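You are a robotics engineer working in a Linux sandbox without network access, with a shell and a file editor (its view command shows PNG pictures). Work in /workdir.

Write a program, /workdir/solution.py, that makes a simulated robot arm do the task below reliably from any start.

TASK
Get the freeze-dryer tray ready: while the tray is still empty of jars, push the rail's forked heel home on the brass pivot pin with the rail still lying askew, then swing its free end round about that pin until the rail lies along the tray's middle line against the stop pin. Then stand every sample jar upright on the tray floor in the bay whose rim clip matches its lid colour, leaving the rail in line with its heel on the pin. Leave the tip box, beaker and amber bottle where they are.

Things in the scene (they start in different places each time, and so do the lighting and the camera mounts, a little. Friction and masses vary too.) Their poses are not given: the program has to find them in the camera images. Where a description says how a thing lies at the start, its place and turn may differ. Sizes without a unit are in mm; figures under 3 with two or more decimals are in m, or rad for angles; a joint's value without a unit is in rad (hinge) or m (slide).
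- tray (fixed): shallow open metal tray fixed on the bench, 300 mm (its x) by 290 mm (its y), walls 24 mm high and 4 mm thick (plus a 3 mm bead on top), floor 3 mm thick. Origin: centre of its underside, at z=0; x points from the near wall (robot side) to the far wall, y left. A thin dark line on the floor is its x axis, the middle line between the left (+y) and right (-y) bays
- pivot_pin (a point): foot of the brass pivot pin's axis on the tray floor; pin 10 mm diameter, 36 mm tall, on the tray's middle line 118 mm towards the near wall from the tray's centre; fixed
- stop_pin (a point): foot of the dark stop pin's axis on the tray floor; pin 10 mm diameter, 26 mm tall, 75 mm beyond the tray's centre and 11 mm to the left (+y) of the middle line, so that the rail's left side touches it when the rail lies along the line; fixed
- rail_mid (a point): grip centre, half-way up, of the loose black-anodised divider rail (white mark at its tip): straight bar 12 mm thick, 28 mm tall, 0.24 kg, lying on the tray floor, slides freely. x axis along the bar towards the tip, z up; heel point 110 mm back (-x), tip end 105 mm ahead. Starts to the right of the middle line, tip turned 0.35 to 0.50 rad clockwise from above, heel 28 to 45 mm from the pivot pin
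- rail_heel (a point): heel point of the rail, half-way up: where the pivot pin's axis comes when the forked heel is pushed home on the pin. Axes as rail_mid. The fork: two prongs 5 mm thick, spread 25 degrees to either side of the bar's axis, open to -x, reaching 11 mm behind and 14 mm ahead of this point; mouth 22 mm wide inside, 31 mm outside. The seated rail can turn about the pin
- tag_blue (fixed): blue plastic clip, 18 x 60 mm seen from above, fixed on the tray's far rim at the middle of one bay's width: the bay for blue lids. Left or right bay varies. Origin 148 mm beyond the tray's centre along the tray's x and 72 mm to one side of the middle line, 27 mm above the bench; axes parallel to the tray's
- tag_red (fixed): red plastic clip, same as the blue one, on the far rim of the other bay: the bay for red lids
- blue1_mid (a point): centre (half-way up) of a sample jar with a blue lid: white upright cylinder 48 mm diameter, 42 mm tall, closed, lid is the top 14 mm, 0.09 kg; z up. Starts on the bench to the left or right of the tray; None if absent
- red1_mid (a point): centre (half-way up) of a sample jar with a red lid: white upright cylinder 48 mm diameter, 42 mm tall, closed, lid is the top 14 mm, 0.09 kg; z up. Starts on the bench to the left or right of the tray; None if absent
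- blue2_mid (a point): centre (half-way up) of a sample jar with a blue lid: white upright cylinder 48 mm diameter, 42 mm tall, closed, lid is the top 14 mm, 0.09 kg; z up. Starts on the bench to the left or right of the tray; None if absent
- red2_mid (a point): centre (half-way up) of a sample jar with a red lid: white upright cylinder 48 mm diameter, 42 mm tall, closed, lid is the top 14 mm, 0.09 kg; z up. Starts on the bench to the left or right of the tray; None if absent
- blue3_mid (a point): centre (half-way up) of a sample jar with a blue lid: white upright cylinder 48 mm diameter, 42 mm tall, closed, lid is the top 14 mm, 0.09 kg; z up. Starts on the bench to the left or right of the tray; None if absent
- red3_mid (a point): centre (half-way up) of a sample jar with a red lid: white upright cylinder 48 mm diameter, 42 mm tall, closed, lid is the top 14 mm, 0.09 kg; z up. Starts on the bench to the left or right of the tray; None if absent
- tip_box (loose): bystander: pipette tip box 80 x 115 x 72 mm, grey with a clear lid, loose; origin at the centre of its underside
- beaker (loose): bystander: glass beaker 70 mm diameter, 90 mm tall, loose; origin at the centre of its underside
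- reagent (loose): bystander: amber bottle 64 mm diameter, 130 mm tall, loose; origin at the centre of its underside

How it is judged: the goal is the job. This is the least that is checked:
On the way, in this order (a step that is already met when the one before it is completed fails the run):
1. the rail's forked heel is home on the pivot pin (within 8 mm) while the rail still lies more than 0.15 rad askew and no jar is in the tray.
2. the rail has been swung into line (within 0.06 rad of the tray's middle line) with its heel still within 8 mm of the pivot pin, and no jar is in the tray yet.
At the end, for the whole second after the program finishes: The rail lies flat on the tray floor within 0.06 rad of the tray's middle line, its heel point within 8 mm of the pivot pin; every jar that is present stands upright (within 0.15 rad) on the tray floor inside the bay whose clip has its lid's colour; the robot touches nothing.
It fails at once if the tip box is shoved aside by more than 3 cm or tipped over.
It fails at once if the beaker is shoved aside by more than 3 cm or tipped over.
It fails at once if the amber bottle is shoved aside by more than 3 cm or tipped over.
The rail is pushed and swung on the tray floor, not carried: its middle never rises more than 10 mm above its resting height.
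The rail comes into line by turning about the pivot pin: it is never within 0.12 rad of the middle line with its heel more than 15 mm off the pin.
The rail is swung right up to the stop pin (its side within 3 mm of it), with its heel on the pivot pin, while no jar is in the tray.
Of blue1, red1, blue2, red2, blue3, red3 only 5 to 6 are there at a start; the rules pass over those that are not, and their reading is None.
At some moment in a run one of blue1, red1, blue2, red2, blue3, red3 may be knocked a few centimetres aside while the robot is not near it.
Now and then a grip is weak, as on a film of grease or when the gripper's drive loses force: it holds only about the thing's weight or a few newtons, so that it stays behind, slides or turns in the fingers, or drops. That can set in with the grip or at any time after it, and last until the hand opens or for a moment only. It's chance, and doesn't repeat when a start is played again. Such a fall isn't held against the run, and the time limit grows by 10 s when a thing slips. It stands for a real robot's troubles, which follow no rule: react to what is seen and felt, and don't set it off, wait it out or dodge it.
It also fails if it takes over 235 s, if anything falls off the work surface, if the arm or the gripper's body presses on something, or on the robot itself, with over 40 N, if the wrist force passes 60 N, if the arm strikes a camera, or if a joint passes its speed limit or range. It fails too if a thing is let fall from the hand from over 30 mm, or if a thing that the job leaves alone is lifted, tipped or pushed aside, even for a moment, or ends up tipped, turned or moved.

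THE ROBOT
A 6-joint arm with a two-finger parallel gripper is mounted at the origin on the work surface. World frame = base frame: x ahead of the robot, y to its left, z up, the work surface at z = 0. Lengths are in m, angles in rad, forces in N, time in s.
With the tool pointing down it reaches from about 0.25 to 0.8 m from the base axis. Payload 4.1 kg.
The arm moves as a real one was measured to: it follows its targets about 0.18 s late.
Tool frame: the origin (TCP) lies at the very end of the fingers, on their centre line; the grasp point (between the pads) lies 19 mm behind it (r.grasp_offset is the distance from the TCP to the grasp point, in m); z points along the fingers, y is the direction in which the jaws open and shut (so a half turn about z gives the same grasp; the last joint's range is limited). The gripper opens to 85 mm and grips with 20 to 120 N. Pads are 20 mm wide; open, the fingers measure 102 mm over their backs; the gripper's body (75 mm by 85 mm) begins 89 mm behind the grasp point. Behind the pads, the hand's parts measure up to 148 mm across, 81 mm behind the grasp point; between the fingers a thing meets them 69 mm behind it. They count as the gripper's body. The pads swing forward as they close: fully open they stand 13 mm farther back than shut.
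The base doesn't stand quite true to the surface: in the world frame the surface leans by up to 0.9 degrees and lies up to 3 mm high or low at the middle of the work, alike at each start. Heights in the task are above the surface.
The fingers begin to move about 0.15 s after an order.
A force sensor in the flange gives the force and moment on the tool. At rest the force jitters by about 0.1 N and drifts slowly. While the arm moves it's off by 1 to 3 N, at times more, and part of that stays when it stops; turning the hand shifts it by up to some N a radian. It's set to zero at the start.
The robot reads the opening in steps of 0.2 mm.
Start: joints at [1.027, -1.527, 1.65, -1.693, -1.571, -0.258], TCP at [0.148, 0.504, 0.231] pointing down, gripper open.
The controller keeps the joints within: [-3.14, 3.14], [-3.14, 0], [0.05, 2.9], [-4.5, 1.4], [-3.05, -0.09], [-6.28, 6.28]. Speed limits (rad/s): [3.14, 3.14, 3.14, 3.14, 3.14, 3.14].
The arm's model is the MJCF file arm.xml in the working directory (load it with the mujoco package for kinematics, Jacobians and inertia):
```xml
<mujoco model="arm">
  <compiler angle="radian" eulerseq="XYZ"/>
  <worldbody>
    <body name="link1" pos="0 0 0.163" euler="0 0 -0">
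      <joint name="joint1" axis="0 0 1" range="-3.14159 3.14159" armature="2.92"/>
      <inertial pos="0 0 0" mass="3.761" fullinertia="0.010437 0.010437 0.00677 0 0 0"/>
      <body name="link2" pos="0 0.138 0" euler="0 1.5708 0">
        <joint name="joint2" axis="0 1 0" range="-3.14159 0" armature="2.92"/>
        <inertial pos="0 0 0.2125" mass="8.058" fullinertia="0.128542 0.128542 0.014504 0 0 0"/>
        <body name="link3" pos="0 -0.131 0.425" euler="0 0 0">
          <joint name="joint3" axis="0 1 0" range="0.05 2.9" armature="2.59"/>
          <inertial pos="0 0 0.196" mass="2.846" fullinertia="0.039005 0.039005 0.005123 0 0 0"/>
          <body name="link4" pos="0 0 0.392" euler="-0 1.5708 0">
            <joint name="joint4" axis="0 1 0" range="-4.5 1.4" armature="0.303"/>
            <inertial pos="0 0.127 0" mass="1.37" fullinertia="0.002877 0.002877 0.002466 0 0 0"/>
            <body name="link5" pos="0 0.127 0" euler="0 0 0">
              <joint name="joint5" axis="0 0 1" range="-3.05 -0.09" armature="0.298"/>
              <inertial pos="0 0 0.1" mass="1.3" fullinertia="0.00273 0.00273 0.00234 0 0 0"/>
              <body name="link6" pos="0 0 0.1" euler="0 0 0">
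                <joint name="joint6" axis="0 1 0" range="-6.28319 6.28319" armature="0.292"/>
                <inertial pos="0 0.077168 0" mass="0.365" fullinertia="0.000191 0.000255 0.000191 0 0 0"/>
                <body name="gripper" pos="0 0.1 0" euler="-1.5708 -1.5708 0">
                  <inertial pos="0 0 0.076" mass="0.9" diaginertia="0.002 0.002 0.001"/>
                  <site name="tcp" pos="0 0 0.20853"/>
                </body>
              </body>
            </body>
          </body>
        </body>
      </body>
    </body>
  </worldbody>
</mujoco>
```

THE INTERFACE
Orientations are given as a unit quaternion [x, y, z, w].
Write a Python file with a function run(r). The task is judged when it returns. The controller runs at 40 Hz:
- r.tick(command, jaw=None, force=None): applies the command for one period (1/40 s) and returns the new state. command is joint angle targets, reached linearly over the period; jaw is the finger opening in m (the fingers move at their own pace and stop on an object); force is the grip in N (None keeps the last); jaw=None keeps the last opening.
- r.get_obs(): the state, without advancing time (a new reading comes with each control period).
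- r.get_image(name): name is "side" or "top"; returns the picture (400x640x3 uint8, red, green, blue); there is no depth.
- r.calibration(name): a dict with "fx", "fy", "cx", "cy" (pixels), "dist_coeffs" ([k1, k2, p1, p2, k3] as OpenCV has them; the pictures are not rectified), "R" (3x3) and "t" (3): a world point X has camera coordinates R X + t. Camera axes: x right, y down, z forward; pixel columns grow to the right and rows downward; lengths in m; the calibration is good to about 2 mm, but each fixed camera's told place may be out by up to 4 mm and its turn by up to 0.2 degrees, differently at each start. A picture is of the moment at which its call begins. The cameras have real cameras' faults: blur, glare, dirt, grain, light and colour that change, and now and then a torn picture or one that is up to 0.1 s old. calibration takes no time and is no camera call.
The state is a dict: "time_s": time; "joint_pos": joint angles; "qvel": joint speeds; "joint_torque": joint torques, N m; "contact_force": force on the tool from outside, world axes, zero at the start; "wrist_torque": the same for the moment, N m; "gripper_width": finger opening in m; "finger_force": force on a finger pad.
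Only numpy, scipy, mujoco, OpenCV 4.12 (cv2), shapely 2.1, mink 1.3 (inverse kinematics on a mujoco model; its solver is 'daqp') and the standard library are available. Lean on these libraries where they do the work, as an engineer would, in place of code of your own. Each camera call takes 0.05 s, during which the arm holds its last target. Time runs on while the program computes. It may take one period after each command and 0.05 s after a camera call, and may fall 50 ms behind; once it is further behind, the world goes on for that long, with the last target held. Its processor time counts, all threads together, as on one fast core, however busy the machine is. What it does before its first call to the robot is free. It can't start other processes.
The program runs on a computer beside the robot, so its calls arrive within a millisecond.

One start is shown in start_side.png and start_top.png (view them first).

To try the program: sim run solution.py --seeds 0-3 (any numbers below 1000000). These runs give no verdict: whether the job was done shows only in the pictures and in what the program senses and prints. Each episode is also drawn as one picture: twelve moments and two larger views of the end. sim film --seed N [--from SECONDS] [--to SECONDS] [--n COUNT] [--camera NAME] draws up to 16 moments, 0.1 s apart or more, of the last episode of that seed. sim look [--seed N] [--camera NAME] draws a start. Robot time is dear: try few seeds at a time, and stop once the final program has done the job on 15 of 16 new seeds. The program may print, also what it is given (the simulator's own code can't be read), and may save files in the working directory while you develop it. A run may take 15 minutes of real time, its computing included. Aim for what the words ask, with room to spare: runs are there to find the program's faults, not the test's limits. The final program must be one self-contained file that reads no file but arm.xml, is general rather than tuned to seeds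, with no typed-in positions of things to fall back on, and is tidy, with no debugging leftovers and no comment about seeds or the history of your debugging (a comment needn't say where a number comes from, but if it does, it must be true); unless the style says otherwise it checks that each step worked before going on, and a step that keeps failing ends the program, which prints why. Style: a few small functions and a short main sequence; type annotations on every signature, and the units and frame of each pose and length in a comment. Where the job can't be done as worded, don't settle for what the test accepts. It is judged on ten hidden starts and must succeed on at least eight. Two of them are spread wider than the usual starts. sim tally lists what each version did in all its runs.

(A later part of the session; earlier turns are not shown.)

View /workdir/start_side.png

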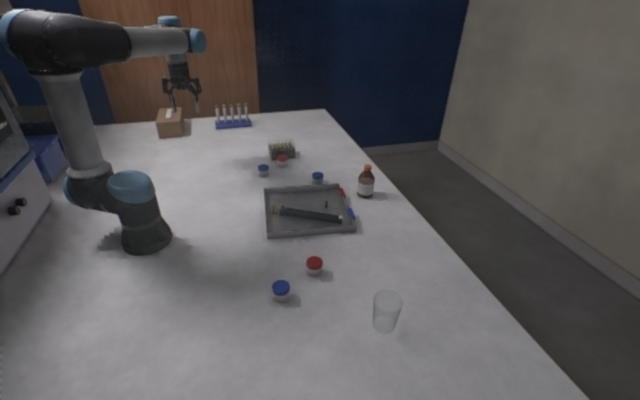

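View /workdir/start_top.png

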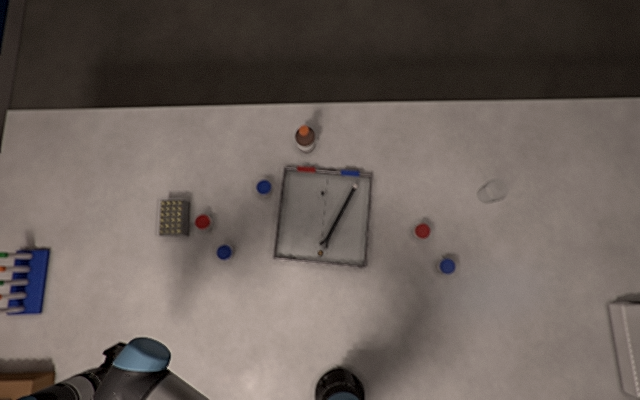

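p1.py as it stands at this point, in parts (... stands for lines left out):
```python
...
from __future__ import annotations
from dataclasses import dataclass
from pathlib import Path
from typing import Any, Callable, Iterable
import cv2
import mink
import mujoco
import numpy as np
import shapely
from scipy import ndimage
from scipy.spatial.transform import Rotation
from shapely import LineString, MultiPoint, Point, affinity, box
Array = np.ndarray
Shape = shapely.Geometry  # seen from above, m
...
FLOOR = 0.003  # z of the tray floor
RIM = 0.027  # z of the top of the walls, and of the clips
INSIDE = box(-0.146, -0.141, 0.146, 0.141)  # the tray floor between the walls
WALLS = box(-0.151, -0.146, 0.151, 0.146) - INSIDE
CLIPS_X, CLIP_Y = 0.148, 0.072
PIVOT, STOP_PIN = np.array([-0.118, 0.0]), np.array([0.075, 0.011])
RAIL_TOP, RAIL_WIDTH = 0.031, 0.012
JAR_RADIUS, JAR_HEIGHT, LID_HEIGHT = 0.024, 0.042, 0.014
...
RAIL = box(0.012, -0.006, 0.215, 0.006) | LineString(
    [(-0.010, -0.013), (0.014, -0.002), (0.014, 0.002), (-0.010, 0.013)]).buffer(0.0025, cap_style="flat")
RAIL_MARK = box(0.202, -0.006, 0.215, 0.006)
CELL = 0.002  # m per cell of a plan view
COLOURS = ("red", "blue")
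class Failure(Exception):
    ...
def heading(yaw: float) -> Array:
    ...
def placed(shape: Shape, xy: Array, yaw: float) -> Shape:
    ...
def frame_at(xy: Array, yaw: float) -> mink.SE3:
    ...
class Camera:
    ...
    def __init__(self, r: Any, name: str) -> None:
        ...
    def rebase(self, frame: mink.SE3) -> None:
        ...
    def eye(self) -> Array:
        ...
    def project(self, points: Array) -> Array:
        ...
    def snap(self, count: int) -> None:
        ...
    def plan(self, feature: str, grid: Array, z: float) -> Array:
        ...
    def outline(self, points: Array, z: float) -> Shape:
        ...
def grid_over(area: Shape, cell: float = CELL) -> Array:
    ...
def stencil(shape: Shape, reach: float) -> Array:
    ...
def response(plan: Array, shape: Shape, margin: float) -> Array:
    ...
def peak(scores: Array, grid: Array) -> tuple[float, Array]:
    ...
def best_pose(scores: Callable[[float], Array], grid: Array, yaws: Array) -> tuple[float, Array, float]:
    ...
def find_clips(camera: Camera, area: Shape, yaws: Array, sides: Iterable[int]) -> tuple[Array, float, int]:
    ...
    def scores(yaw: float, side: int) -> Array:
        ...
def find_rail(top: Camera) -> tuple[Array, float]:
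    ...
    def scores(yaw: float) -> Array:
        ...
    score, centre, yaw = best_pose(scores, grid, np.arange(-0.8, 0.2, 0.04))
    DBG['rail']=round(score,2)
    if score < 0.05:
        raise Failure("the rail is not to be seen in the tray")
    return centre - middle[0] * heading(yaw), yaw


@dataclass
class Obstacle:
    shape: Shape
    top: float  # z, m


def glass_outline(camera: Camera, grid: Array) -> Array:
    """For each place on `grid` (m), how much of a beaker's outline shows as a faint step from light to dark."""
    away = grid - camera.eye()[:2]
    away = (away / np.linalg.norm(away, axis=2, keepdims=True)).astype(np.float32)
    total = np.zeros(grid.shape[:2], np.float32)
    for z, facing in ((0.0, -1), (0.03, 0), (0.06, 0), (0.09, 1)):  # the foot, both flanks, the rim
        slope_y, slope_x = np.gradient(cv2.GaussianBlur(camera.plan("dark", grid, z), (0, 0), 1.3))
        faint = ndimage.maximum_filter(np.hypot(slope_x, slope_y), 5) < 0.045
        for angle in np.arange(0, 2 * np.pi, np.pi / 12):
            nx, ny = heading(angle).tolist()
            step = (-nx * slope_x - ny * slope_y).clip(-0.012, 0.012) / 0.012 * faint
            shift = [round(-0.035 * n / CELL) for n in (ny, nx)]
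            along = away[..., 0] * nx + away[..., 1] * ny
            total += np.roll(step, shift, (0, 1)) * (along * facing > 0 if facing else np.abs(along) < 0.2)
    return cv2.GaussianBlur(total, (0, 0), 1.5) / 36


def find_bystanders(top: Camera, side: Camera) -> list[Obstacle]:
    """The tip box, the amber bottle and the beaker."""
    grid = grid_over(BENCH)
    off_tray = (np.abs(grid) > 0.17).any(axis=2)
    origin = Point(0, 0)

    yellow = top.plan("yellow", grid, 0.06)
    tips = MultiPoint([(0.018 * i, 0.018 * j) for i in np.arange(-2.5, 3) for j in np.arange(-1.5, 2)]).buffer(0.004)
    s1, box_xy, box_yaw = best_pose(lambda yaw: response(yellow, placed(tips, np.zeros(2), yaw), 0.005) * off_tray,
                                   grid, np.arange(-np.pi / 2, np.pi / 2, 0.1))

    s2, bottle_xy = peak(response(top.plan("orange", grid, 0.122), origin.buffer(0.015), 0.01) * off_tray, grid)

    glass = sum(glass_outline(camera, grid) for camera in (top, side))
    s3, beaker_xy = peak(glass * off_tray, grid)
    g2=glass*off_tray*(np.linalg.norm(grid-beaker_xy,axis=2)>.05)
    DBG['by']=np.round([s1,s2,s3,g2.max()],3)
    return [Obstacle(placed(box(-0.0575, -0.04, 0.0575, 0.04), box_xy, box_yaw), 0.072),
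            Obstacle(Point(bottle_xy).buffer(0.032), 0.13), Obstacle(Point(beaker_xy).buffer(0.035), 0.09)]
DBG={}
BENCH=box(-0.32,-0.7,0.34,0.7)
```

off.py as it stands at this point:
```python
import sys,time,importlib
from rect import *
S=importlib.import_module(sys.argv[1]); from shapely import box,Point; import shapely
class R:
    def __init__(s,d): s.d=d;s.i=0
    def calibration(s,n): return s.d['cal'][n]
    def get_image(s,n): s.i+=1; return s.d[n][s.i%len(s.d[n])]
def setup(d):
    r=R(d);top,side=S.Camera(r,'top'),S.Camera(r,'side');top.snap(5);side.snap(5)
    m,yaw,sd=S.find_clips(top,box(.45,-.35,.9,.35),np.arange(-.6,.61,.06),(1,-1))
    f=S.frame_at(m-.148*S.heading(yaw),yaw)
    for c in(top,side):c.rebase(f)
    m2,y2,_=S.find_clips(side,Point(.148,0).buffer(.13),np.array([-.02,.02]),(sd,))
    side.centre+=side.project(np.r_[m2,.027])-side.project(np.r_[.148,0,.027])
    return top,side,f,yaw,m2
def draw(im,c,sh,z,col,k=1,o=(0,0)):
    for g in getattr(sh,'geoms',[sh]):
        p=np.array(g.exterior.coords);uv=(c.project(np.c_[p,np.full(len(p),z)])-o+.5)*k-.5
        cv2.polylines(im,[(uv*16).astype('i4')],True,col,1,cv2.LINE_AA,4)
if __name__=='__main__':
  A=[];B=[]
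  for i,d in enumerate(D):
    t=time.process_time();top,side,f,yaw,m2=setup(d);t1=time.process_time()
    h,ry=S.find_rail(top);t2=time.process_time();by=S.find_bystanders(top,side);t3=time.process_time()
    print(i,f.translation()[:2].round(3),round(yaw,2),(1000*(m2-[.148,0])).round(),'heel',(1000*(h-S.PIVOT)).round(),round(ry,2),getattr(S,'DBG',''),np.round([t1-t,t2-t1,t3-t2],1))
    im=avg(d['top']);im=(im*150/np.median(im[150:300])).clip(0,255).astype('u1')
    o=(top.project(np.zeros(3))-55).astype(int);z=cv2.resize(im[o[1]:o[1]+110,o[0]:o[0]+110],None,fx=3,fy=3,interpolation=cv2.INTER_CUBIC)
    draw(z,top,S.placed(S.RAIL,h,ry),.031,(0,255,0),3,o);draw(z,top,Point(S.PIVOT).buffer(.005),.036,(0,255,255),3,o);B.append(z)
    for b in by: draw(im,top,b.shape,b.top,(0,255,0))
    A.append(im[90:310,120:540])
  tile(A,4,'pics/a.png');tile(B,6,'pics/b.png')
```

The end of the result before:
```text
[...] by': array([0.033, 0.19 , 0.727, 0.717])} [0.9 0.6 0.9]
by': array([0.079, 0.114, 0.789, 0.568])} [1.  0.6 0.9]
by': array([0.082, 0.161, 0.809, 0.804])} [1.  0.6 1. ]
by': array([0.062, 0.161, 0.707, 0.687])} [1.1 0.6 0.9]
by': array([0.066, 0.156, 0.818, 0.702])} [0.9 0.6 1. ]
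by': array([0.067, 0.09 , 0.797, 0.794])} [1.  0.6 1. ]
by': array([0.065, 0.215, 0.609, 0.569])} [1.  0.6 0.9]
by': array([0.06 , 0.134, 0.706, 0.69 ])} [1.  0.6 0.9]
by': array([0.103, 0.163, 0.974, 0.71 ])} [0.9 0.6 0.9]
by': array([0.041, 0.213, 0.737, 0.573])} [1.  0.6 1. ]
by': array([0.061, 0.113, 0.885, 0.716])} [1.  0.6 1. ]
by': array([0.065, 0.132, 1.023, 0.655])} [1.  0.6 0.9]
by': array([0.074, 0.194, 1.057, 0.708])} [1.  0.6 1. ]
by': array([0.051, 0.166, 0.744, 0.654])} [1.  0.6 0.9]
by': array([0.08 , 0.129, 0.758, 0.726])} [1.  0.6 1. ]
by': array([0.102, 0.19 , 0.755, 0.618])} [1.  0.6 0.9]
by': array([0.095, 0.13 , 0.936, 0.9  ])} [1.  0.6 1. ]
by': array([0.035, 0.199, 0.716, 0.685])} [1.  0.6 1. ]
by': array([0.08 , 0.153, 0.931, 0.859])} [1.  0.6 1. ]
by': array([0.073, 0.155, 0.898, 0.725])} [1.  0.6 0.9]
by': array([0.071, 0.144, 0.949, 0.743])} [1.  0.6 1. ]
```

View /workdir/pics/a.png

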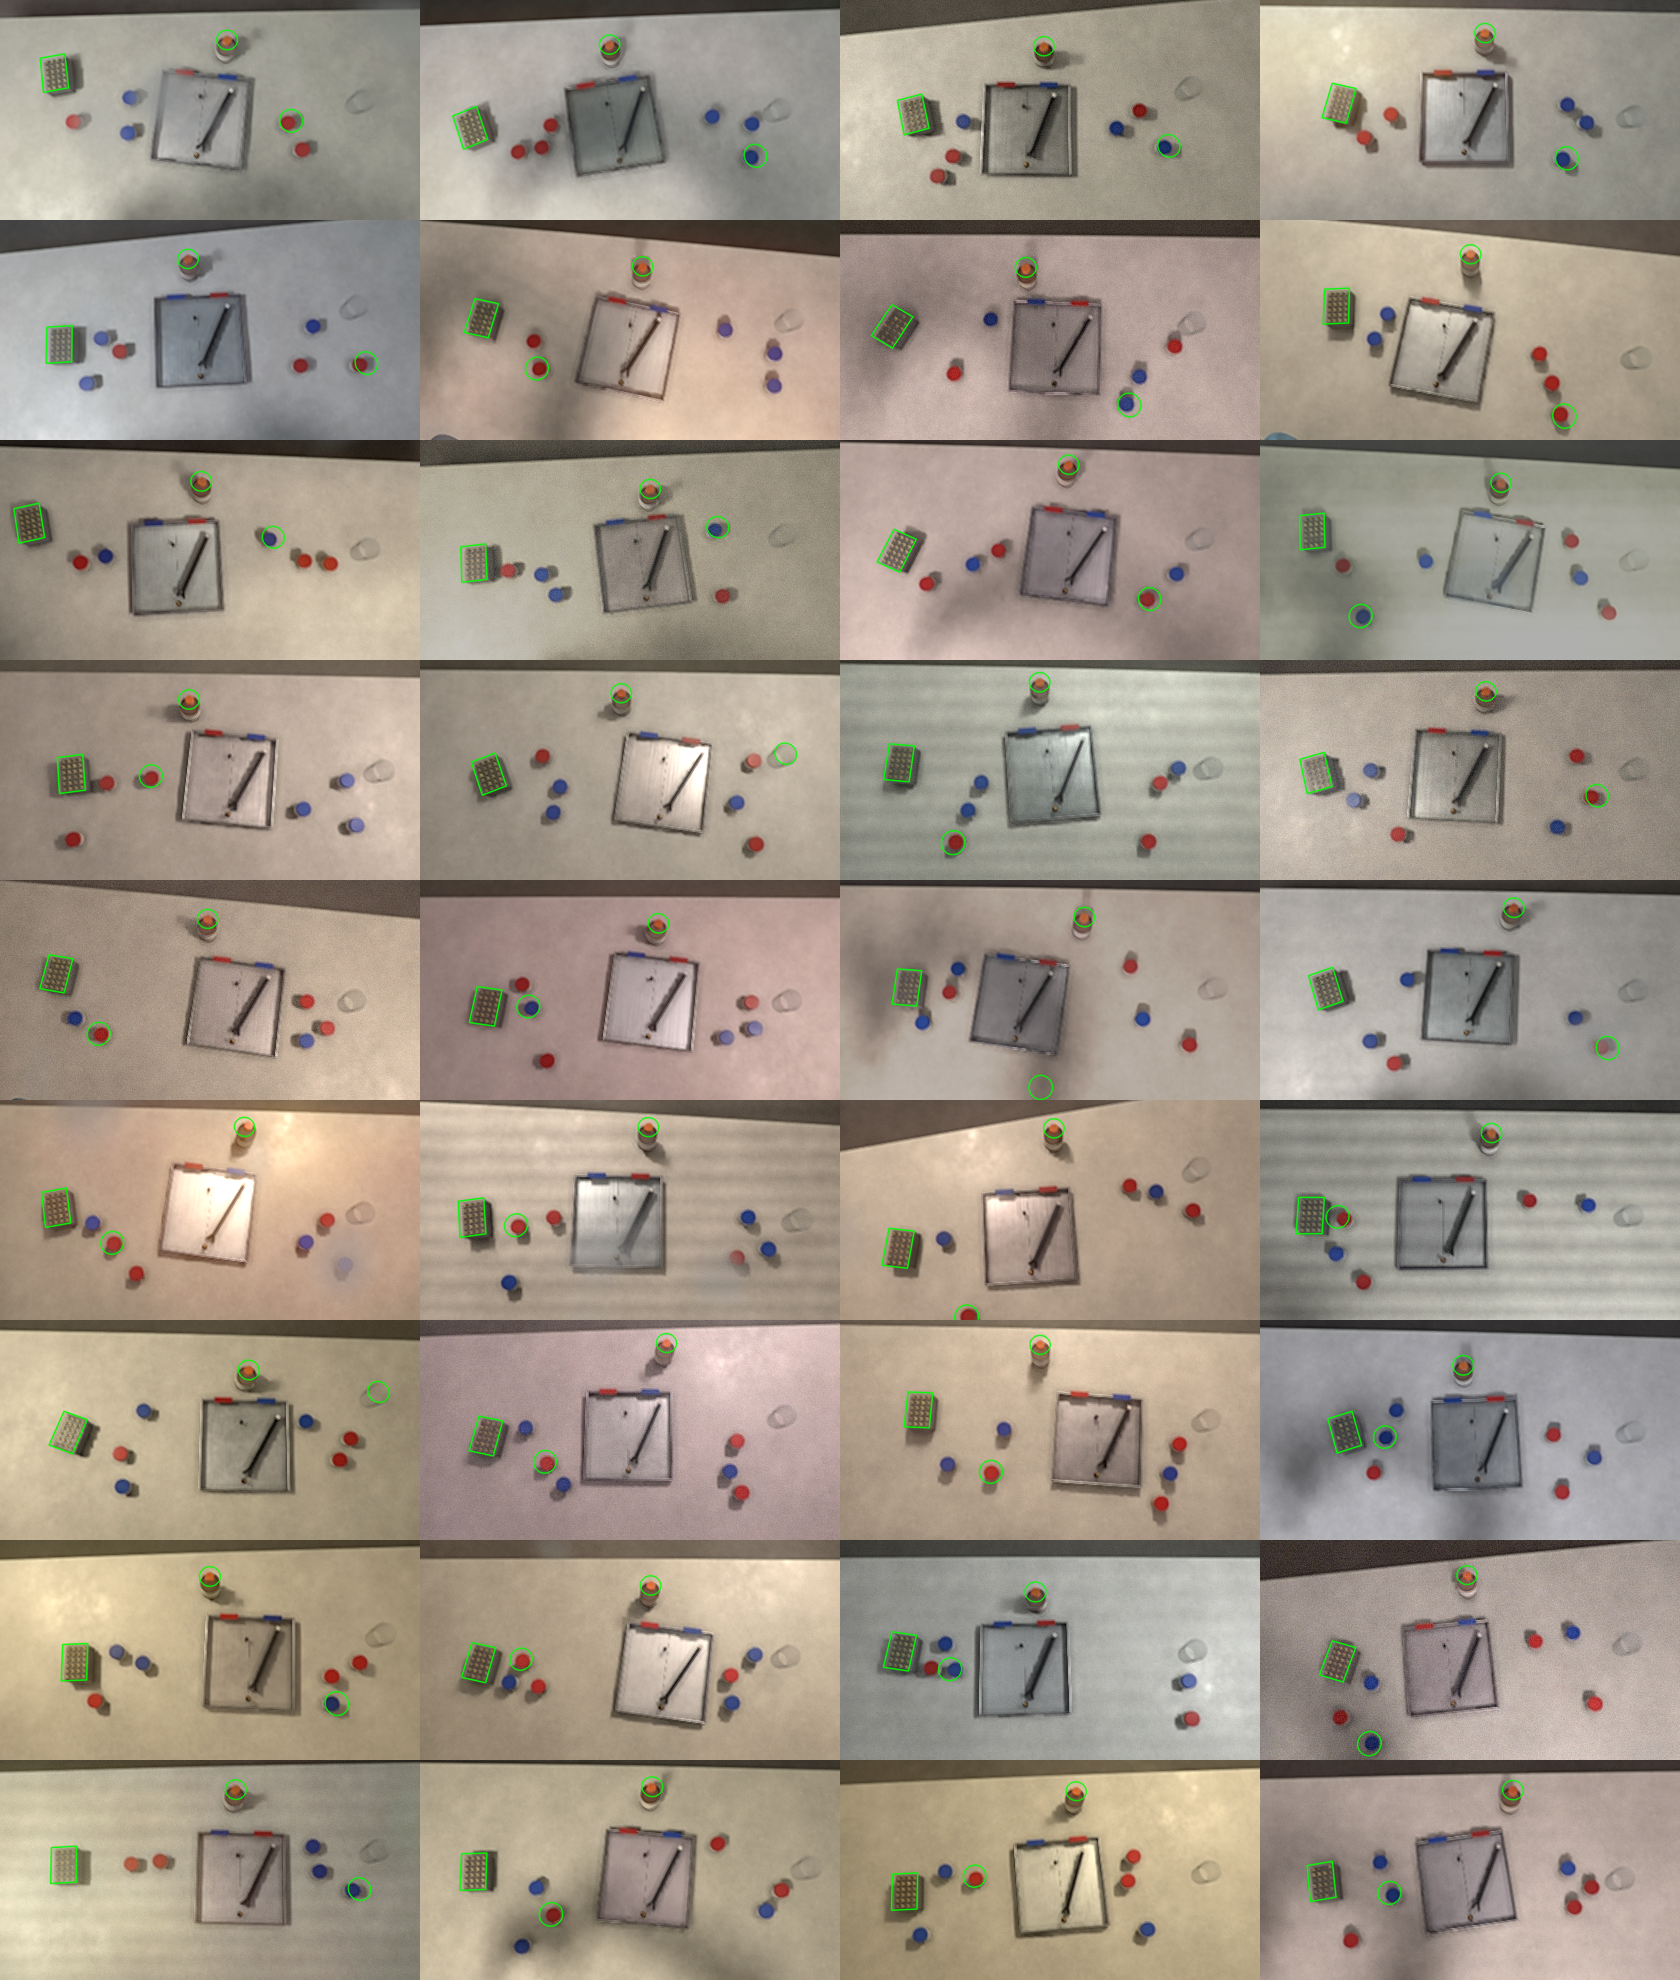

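```bash
cd /workdir; python3 - <<'E'
s=open('p1.py').read()
s=s.replace('''        slope_y, slope_x = np.gradient(cv2.GaussianBlur(camera.plan("dark", grid, z), (0, 0), 1.3))
''','''        dark = camera.plan("dark", grid, z)
        slope_y, slope_x = np.gradient(cv2.GaussianBlur(dark, (0, 0), 1.3) - cv2.GaussianBlur(dark, (0, 0), 4))
''').replace("0.012, 0.012) / 0.012","0.005, 0.005) / 0.005").replace("< 0.045","< 0.03").replace("-0.035 * n","-0.034 * n")
s=s.replace("s3, beaker_xy = peak(glass * off_tray, grid)","""taken = shapely.union_all([jar.shape() for jar in jars] + [tip_box.shape, bottle.shape, WALLS.envelope])
    off_tray = ~shapely.contains_xy(taken.buffer(0.03), grid[..., 0], grid[..., 1])
    s3, beaker_xy = peak(glass * off_tray, grid)""")
s=s.replace("    glass = sum(","""    tip_box = Obstacle(placed(box(-0.0575, -0.04, 0.0575, 0.04), box_xy, box_yaw), 0.072)
    bottle = Obstacle(Point(bottle_xy).buffer(0.032), 0.13)
    glass = sum(""")
s=s.replace("def find_bystanders(top: Camera, side: Camera)","def find_bystanders(top: Camera, side: Camera, jars: list[Jar])")
s=s.replace('''@dataclass
class Obstacle''','''@dataclass
class Jar:
    colour: str
    xy: Array  # of its middle, m
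    axis: Array  # unit vector from its foot to its lid

    def upright(self) -> bool:
        return self.axis[2] > 0.9

    def shape(self) -> Shape:
        return MultiPoint(cylinder(self, -JAR_HEIGHT / 2, JAR_HEIGHT / 2)[:, :2]).convex_hull


def cylinder(jar: Jar, start: float, end: float) -> Array:
    """Points (m) on the two rims of the part of `jar` from `start` to `end` m along its axis from its middle."""
    across = np.array([-jar.axis[1], jar.axis[0], 0.0]) if abs(jar.axis[2]) < 0.9 else np.array([1.0, 0.0, 0.0])
    ring = JAR_RADIUS * heading(np.arange(0, 2 * np.pi, np.pi / 12)).T @ np.array([across, np.cross(jar.axis, across)])
    middle = np.r_[jar.xy, ground(jar.xy) + (JAR_HEIGHT / 2 if abs(jar.axis[2]) > 0.9 else JAR_RADIUS)]
    return np.vstack([middle + ring + along * jar.axis for along in (start, end)])


def ground(xy: Array) -> float:
    """Height (m) of what a jar stands on at `xy` (m)."""
    return FLOOR if INSIDE.contains(Point(xy)) else 0.0


def lid_match(camera: Camera, jar: Jar, grid: Array, plan: Array) -> Array:
    """Correlation of `plan` with the lid of `jar` as `camera` would see it, for each place of the jar on `grid` (m)."""
    split = JAR_HEIGHT / 2 - LID_HEIGHT
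    lid = camera.outline(cylinder(jar, split, JAR_HEIGHT / 2), LID_Z)
    if jar.axis @ (camera.eye() - np.r_[jar.xy, LID_Z]) < 0:
        lid = lid - camera.outline(cylinder(jar, -JAR_HEIGHT / 2, split), LID_Z)
    template = stencil(affinity.translate(lid, *-jar.xy), 0.044)
    padded = np.pad(plan, len(template) // 2)
    return cv2.matchTemplate(padded, template, cv2.TM_CCOEFF_NORMED)


def find_jars(top: Camera, side: Camera) -> list[Jar]:
    """All the jars in view."""
    grid = grid_over(BENCH)
    clips = (np.abs(grid[..., 0] - CLIPS_X) < 0.015) & (np.abs(np.abs(grid[..., 1]) - CLIP_Y) < 0.036)
    jars = []
    for colour in COLOURS:
        plan = top.plan(colour, grid, LID_Z) * ~clips
        scores = response(plan, Point(0, 0).buffer(0.02), 0.012)
        for row, column in np.argwhere((scores == ndimage.maximum_filter(scores, 31)) & (scores > 0.02)):
            xy = grid[row, column]
            near = grid_over(Point(xy).buffer(0.07))
            jar = Jar(colour, xy, np.array([0, 0, 1.0]))
            inner = np.linalg.norm(near - xy, axis=2) < 0.02
            out = [peak(lid_match(c, jar, near, c.plan(colour, near, LID_Z)) * inner, near) for c in (top, side)]
            jar.info = (round(float(scores[row, column]),3), round(out[0][0],2), round(out[1][0],2), (1000*(out[1][1]-out[0][1])).round().tolist())
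            jar.xy = out[0][1]
            jars.append(jar)
    return jars


@dataclass
class Obstacle''')
s+="LID_Z=0.035\n"
open('p1.py','w').write(s)
s=open('off.py').read()
s=s.replace("by=S.find_bystanders(top,side)","J=S.find_jars(top,side);by=S.find_bystanders(top,side,[j for j in J if j.info[1]>.8])")
s=s.replace("    im=avg(d['top']);im=","    print('    ',[(j.colour[0],*j.info) for j in J if j.info[1]<.93 or j.info[0]<.2 or j.info[2]<.8 or np.abs(j.info[3]).max()>8],len(J))\n    im=avg(d['top']);im=")
s=s.replace("    A.append","    for j in J: draw(im,top,j.shape(),.042,(255,255,0))\n    A.append")
open('off.py','w').write(s)
E
python3 off.py p1 | sed 's/ .*by/ by/'
```

View /workdir/pics/a.png

```text
0 by': array([0.067, 0.195, 0.584, 0.483])} [0.9 0.6 1. ]
     [('r', 0.068, 0.8, 0.19, [-5.0, 12.0]), ('r', 0.028, 0.37, 0.48, [10.0, -6.0]), ('r', 0.021, 0.46, 0.07, [-25.0, -11.0])] 8
1 by': array([0.068, 0.15 , 0.517, 0.502])} [0.9 0.5 0.9]
     [('r', 0.024, 0.53, 0.09, [5.0, 13.0]), ('r', 0.085, 0.83, 0.19, [3.0, 16.0]), ('b', 0.021, 0.53, 0.23, [-13.0, -11.0]), ('b', 0.022, 0.67, 0.0, [-51.0, -66.0])] 10
2 by': array([0.053, 0.179, 0.531, 0.452])} [0.8 0.5 0.9]
     [('r', 0.063, 0.72, 0.28, [-5.0, 17.0])] 7
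3 by': array([0.047, 0.191, 0.568, 0.511])} [0.9 0.5 0.9]
     [('r', 0.038, 0.5, 0.34, [-8.0, -20.0]), ('r', 0.03, 0.5, 0.29, [5.0, 6.0]), ('r', 0.052, 0.74, 0.14, [-4.0, 15.0]), ('r', 0.027, 0.53, 0.14, [7.0, 9.0]), ('r', 0.021, 0.48, 0.35, [-2.0, 31.0]), ('r', 0.04, 0.48, 0.36, [-8.0, -15.0]), ('b', 0.438, 0.97, 0.93, [2.0, 13.0]), ('b', 0.483, 0.96, 0.89, [2.0, 12.0]), ('b', 0.507, 0.97, 0.93, [4.0, 13.0]), ('b', 0.023, 0.74, 0.31, [27.0, 12.0])] 12
4 by': array([0.058, 0.138, 0.496, 0.491])} [0.9 0.5 0.9]
     [('r', 0.152, 0.81, 0.49, [-5.0, 14.0]), ('b', 0.02, 0.71, 0.34, [-1.0, -22.0]), ('b', 0.023, 0.73, 0.16, [-8.0, -16.0]), ('b', 0.254, 0.97, 0.9, [-2.0, -9.0])] 9
5 by': array([0.064, 0.175, 0.57 , 0.444])} [0.9 0.5 0.9]
     [('r', 0.033, 0.67, 0.48, [-0.0, -1.0]), ('r', 0.035, 0.76, 0.51, [8.0, -13.0]), ('r', 0.041, 0.7, 0.45, [10.0, -16.0]), ('r', 0.032, 0.46, 0.66, [-9.0, -14.0]), ('r', 0.04, 0.54, 0.03, [2.0, -18.0]), ('r', 0.024, 0.49, 0.12, [-5.0, 18.0]), ('r', 0.088, 0.85, 0.19, [-2.0, 17.0]), ('r', 0.027, 0.17, 0.12, [-0.0, -0.0]), ('r', 0.029, 0.58, 0.38, [3.0, -15.0]), ('b', 0.342, 0.95, 0.92, [3.0, 12.0]), ('b', 0.373, 0.95, 0.93, [4.0, 11.0]), ('b', 0.336, 0.95, 0.91, [3.0, 10.0])] 14
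6 by': array([0.062, 0.185, 0.546, 0.483])} [0.9 0.5 0.9]
     [('r', 0.728, 0.96, 0.94, [1.0, 10.0]), ('r', 0.033, 0.36, 0.19, [5.0, -20.0]), ('r', 0.025, 0.28, 0.37, [-30.0, -1.0]), ('r', 0.032, 0.6, 0.03, [14.0, 17.0]), ('b', 0.435, 0.97, 0.93, [1.0, 9.0]), ('b', 0.445, 0.97, 0.94, [1.0, 9.0])] 8
7 by': array([0.056, 0.143, 0.528, 0.468])} [0.9 0.5 1. ]
     [('r', 0.808, 0.97, 0.94, [2.0, 10.0]), ('r', 0.798, 0.97, 0.94, [3.0, 10.0]), ('r', 0.743, 0.96, 0.92, [3.0, 10.0]), ('r', 0.039, 0.79, 0.14, [30.0, 9.0]), ('b', 0.02, 0.71, 0.02, [22.0, -6.0])] 7
8 by': array([0.092, 0.168, 0.549, 0.537])} [0.9 0.5 1. ]
     [('r', 0.506, 0.95, 0.95, [4.0, 9.0]), ('r', 0.058, 0.72, 0.23, [1.0, 15.0]), ('r', 0.025, 0.52, 0.44, [-8.0, 5.0]), ('r', 0.021, 0.54, 0.16, [6.0, -22.0]), ('b', 0.022, 0.65, 0.51, [-5.0, -16.0]), ('b', 0.035, 0.69, 0.2, [31.0, 2.0])] 10
9 by': array([0.053, 0.144, 0.536, 0.453])} [0.9 0.6 0.9]
     [('r', 0.093, 0.77, 0.24, [1.0, 14.0]), ('b', 0.078, 0.52, 0.0, [-78.0, -64.0])] 7
10 by': array([0.084, 0.164, 0.579, 0.524])} [0.9 0.6 1. ]
     [('r', 0.126, 0.83, 0.14, [-8.0, 13.0]), ('r', 0.723, 0.95, 0.89, [1.0, -9.0]), ('b', 0.039, 0.17, 0.53, [-0.0, -0.0]), ('b', 0.025, 0.57, 0.67, [-7.0, -27.0]), ('b', 0.044, 0.85, 0.67, [-6.0, -15.0]), ('b', 0.032, 0.79, 0.48, [4.0, -13.0])] 10
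11 by': array([0.066, 0.083, 0.567, 0.462])} [0.9 0.6 1. ]
     [('r', 0.333, 0.95, 0.94, [1.0, 9.0]), ('r', 0.114, 0.86, 0.08, [-1.0, 17.0]), ('b', 0.039, 0.66, 0.54, [24.0, -18.0]), ('b', 0.021, 0.64, 0.04, [19.0, -2.0])] 9
12 by': array([0.098, 0.179, 0.51 , 0.509])} [0.9 0.5 1. ]
     [('r', 0.023, 0.41, 0.28, [16.0, -17.0]), ('r', 0.021, 0.37, 0.24, [-15.0, 19.0]), ('r', 0.029, 0.5, 0.13, [-2.0, 9.0]), ('r', 0.07, 0.79, 0.31, [-5.0, 15.0]), ('r', 0.766, 0.96, 0.87, [-1.0, -13.0])] 10
13 by': array([0.079, 0.158, 0.468, 0.441])} [0.9 0.5 1. ]
     [('r', 0.15, 0.79, 0.4, [-4.0, 19.0]), ('b', 0.023, 0.6, 0.0, [-69.0, -70.0])] 8
14 by': array([0.066, 0.142, 0.474, 0.449])} [0.9 0.6 1. ]
     [('r', 0.11, 0.8, 0.2, [-6.0, 14.0])] 7
15 by': array([0.033, 0.19 , 0.489, 0.488])} [1.  0.6 1. ]
     [('r', 0.701, 0.96, 0.96, [1.0, 10.0]), ('r', 0.698, 0.96, 0.94, [2.0, 9.0]), ('r', 0.081, 0.78, 0.29, [3.0, 14.0]), ('b', 0.444, 0.97, 0.96, [0.0, 9.0]), ('b', 0.161, 0.98, 0.91, [3.0, 2.0])] 7
16 by': array([0.079, 0.114, 0.55 , 0.436])} [0.9 0.6 1. ]
     [('r', 0.024, 0.42, 0.0, [-63.0, -60.0]), ('r', 0.031, 0.45, 0.34, [-4.0, -18.0]), ('r', 0.027, 0.34, 0.35, [-0.0, -16.0]), ('r', 0.029, 0.35, 0.35, [-28.0, -6.0]), ('r', 0.039, 0.53, 0.39, [-10.0, -15.0]), ('r', 0.145, 0.81, 0.31, [-5.0, 15.0]), ('r', 0.794, 0.95, 0.9, [-1.0, -9.0]), ('b', 0.562, 0.96, 0.89, [-1.0, -12.0])] 11
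17 by': array([0.082, 0.161, 0.498, 0.462])} [0.9 0.6 0.9]
     [('r', 0.022, 0.41, 0.51, [-3.0, -20.0]), ('r', 0.041, 0.56, 0.36, [-4.0, -16.0]), ('r', 0.132, 0.8, 0.0, [-69.0, -68.0]), ('b', 0.177, 0.98, 0.96, [-1.0, 5.0])] 9
18 by': array([0.062, 0.161, 0.422, 0.401])} [0.9 0.6 0.9]
     [('r', 0.618, 0.96, 0.95, [-1.0, 9.0]), ('r', 0.054, 0.71, 0.49, [5.0, 27.0]), ('b', 0.039, 0.86, 0.49, [-7.0, -15.0]), ('b', 0.028, 0.71, 0.67, [-7.0, -12.0]), ('b', 0.042, 0.21, 0.22, [-0.0, -0.0]), ('b', 0.02, 0.42, 0.56, [-6.0, -10.0])] 11
19 by': array([0.066, 0.156, 0.559, 0.492])} [0.9 0.6 1. ]
     [('r', 0.19, 0.97, 0.96, [2.0, 7.0]), ('r', 0.166, 0.82, 0.0, [-1.0, 8.0])] 6
20 by': array([0.067, 0.09 , 0.561, 0.543])} [0.9 0.6 1. ]
     [('r', 0.072, 0.77, 0.26, [-7.0, -20.0]), ('r', 0.054, 0.63, 0.0, [-70.0, -71.0]), ('r', 0.044, 0.33, 0.1, [7.0, 2.0]), ('r', 0.031, 0.58, 0.01, [-3.0, -15.0]), ('r', 0.025, 0.54, -0.0, [-76.0, -55.0]), ('r', 0.029, 0.58, 0.32, [-10.0, -9.0]), ('r', 0.025, 0.65, 0.54, [5.0, -10.0]), ('b', 0.079, 0.97, 0.97, [3.0, 9.0]), ('b', 0.034, 0.48, 0.4, [36.0, 7.0]), ('b', 0.023, 0.54, 0.51, [-13.0, -27.0]), ('b', 0.024, 0.53, 0.0, [-51.0, -75.0]), ('b', 0.034, 0.55, 0.37, [16.0, -16.0]), ('b', 0.03, 0.32, -0.0, [-58.0, -81.0]), ('b', 0.023, 0.44, 0.05, [-16.0, -1.0]), ('b', 0.023, 0.51, 0.14, [-8.0, -22.0]), ('b', 0.023, 0.68, 0.74, [-1.0, -9.0]), ('b', 0.031, 0.72, 0.63, [14.0, -10.0])] 22
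21 by': array([0.065, 0.215, 0.547, 0.506])} [0.9 0.6 1. ]
     [('r', 0.267, 0.93, 0.95, [1.0, 11.0]), ('r', 0.031, 0.68, 0.19, [4.0, 11.0]), ('b', 0.499, 0.97, 0.96, [3.0, 11.0]), ('b', 0.538, 0.96, 0.96, [3.0, 9.0]), ('b', 0.026, 0.84, 0.5, [-9.0, -20.0]), ('b', 0.025, 0.6, 0.33, [-4.0, -16.0]), ('b', 0.021, 0.17, 0.12, [-0.0, -0.0])] 10
22 by': array([0.06 , 0.134, 0.56 , 0.516])} [0.9 0.6 1. ]
     [('r', 0.029, 0.24, 0.6, [-0.0, -0.0]), ('r', 0.021, 0.84, 0.0, [-85.0, -75.0]), ('r', 0.023, 0.48, 0.01, [2.0, -14.0]), ('r', 0.038, 0.57, 0.25, [-18.0, 19.0])] 9
23 by': array([0.103, 0.163, 0.538, 0.492])} [0.9 0.6 1. ]
     [('r', 0.062, 0.75, 0.23, [-25.0, -17.0]), ('b', 0.507, 0.96, 0.95, [4.0, 11.0]), ('b', 0.021, 0.6, 0.45, [2.0, -22.0]), ('b', 0.032, 0.64, 0.58, [-4.0, -17.0]), ('b', 0.025, 0.14, 0.1, [-0.0, -0.0]), ('b', 0.028, 0.7, 0.26, [10.0, -8.0]), ('b', 0.024, 0.5, 0.02, [-21.0, -1.0])] 11
24 by': array([0.041, 0.213, 0.51 , 0.501])} [0.9 0.6 1. ]
     [('r', 0.055, 0.8, 0.11, [-5.0, 16.0]), ('b', 0.021, 0.6, 0.25, [-19.0, 4.0]), ('b', 0.021, 0.73, 0.47, [-4.0, -13.0])] 9
25 by': array([0.061, 0.113, 0.499, 0.492])} [1.  0.6 1. ]
     [('r', 0.625, 0.97, 0.95, [0.0, 9.0]), ('r', 0.113, 0.77, 0.0, [-67.0, -68.0]), ('r', 0.021, 0.46, 0.14, [-5.0, 10.0])] 8
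26 by': array([0.065, 0.132, 0.577, 0.548])} [1.  0.6 1. ]
     [('r', 0.031, 0.41, 0.15, [23.0, -22.0]), ('r', 0.021, 0.35, 0.46, [12.0, 13.0]), ('r', 0.024, 0.41, 0.54, [12.0, 16.0]), ('r', 0.034, 0.4, 0.44, [-3.0, 6.0]), ('r', 0.026, 0.28, 0.01, [7.0, 3.0]), ('r', 0.11, 0.81, 0.44, [-2.0, 17.0]), ('b', 0.025, 0.82, 0.61, [7.0, -2.0]), ('b', 0.43, 0.97, 0.9, [5.0, -9.0])] 13
27 by': array([0.074, 0.194, 0.502, 0.441])} [0.9 0.6 1. ]
     [('r', 0.05, 0.82, 0.01, [13.0, 19.0]), ('b', 0.021, 0.37, 0.4, [-2.0, -24.0])] 8
28 by': array([0.051, 0.166, 0.479, 0.473])} [1.  0.6 1. ]
     [('r', 0.068, 0.71, 0.0, [-67.0, -69.0]), ('b', 0.373, 0.95, 0.89, [4.0, -9.0]), ('b', 0.271, 0.96, 0.89, [0.0, -9.0])] 7
29 by': array([0.08 , 0.129, 0.546, 0.501])} [0.9 0.6 1. ]
     [('r', 0.146, 0.84, 0.41, [0.0, 18.0]), ('r', 0.034, 0.43, 0.0, [-64.0, -66.0]), ('b', 0.022, 0.49, 0.06, [-28.0, -11.0]), ('b', 0.024, 0.47, -0.0, [-72.0, -62.0]), ('b', 0.023, 0.43, 0.24, [-22.0, 17.0]), ('b', 0.025, 0.58, 0.0, [-64.0, -63.0]), ('b', 0.024, 0.48, 0.5, [2.0, 0.0]), ('b', 0.036, 0.59, 0.44, [-4.0, -3.0]), ('b', 0.026, 0.51, 0.2, [-10.0, -13.0]), ('b', 0.029, 0.56, 0.51, [0.0, -8.0]), ('b', 0.021, 0.44, 0.12, [2.0, -5.0])] 17
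30 by': array([0.102, 0.19 , 0.49 , 0.466])} [1.  0.6 1. ]
     [('r', 0.467, 0.97, 0.96, [2.0, 9.0]), ('r', 0.022, 0.22, 0.05, [1.0, 4.0]), ('r', 0.102, 0.89, 0.37, [-1.0, 17.0])] 7
31 by': array([0.095, 0.13 , 0.512, 0.474])} [0.9 0.6 1. ]
     [('r', 0.175, 0.8, -0.0, [-59.0, -70.0])] 7
32 by': array([0.035, 0.199, 0.53 , 0.471])} [0.9 0.6 1. ]
     [('r', 0.024, 0.71, 0.56, [2.0, -16.0]), ('r', 0.025, 0.17, 0.47, [7.0, 37.0]), ('r', 0.031, 0.46, 0.2, [5.0, -20.0]), ('r', 0.042, 0.43, -0.0, [-75.0, -65.0]), ('r', 0.047, 0.5, 0.57, [-11.0, -14.0]), ('r', 0.039, 0.65, 0.25, [-5.0, 11.0])] 11
33 by': array([0.08 , 0.153, 0.465, 0.442])} [0.9 0.6 0.9]
     [('r', 0.137, 0.84, 0.25, [-1.0, 17.0]), ('r', 0.022, 0.25, -0.0, [-64.0, -85.0]), ('b', 0.024, 0.64, 0.41, [-19.0, -8.0]), ('b', 0.021, 0.7, 0.64, [-8.0, -9.0]), ('b', 0.505, 0.96, 0.91, [2.0, -9.0])] 10
34 by': array([0.073, 0.155, 0.471, 0.464])} [0.9 0.6 1. ]
     [('r', 0.093, 0.78, 0.26, [-5.0, 17.0]), ('b', 0.508, 0.97, 0.95, [1.0, 10.0]), ('b', 0.022, 0.57, 0.3, [30.0, 14.0])] 8
35 by': array([0.071, 0.144, 0.534, 0.506])} [1.  0.6 1. ]
     [('r', 0.662, 0.96, 0.93, [2.0, 9.0]), ('r', 0.171, 0.86, 0.0, [-64.0, -70.0]), ('b', 0.072, 0.37, 0.49, [-11.0, -6.0]), ('b', 0.021, 0.7, 0.41, [-2.0, -21.0]), ('b', 0.022, 0.73, 0.51, [-10.0, -19.0]), ('b', 0.022, 0.21, 0.12, [0.0, -0.0]), ('b', 0.077, 0.45, 0.13, [17.0, 9.0])] 12
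```

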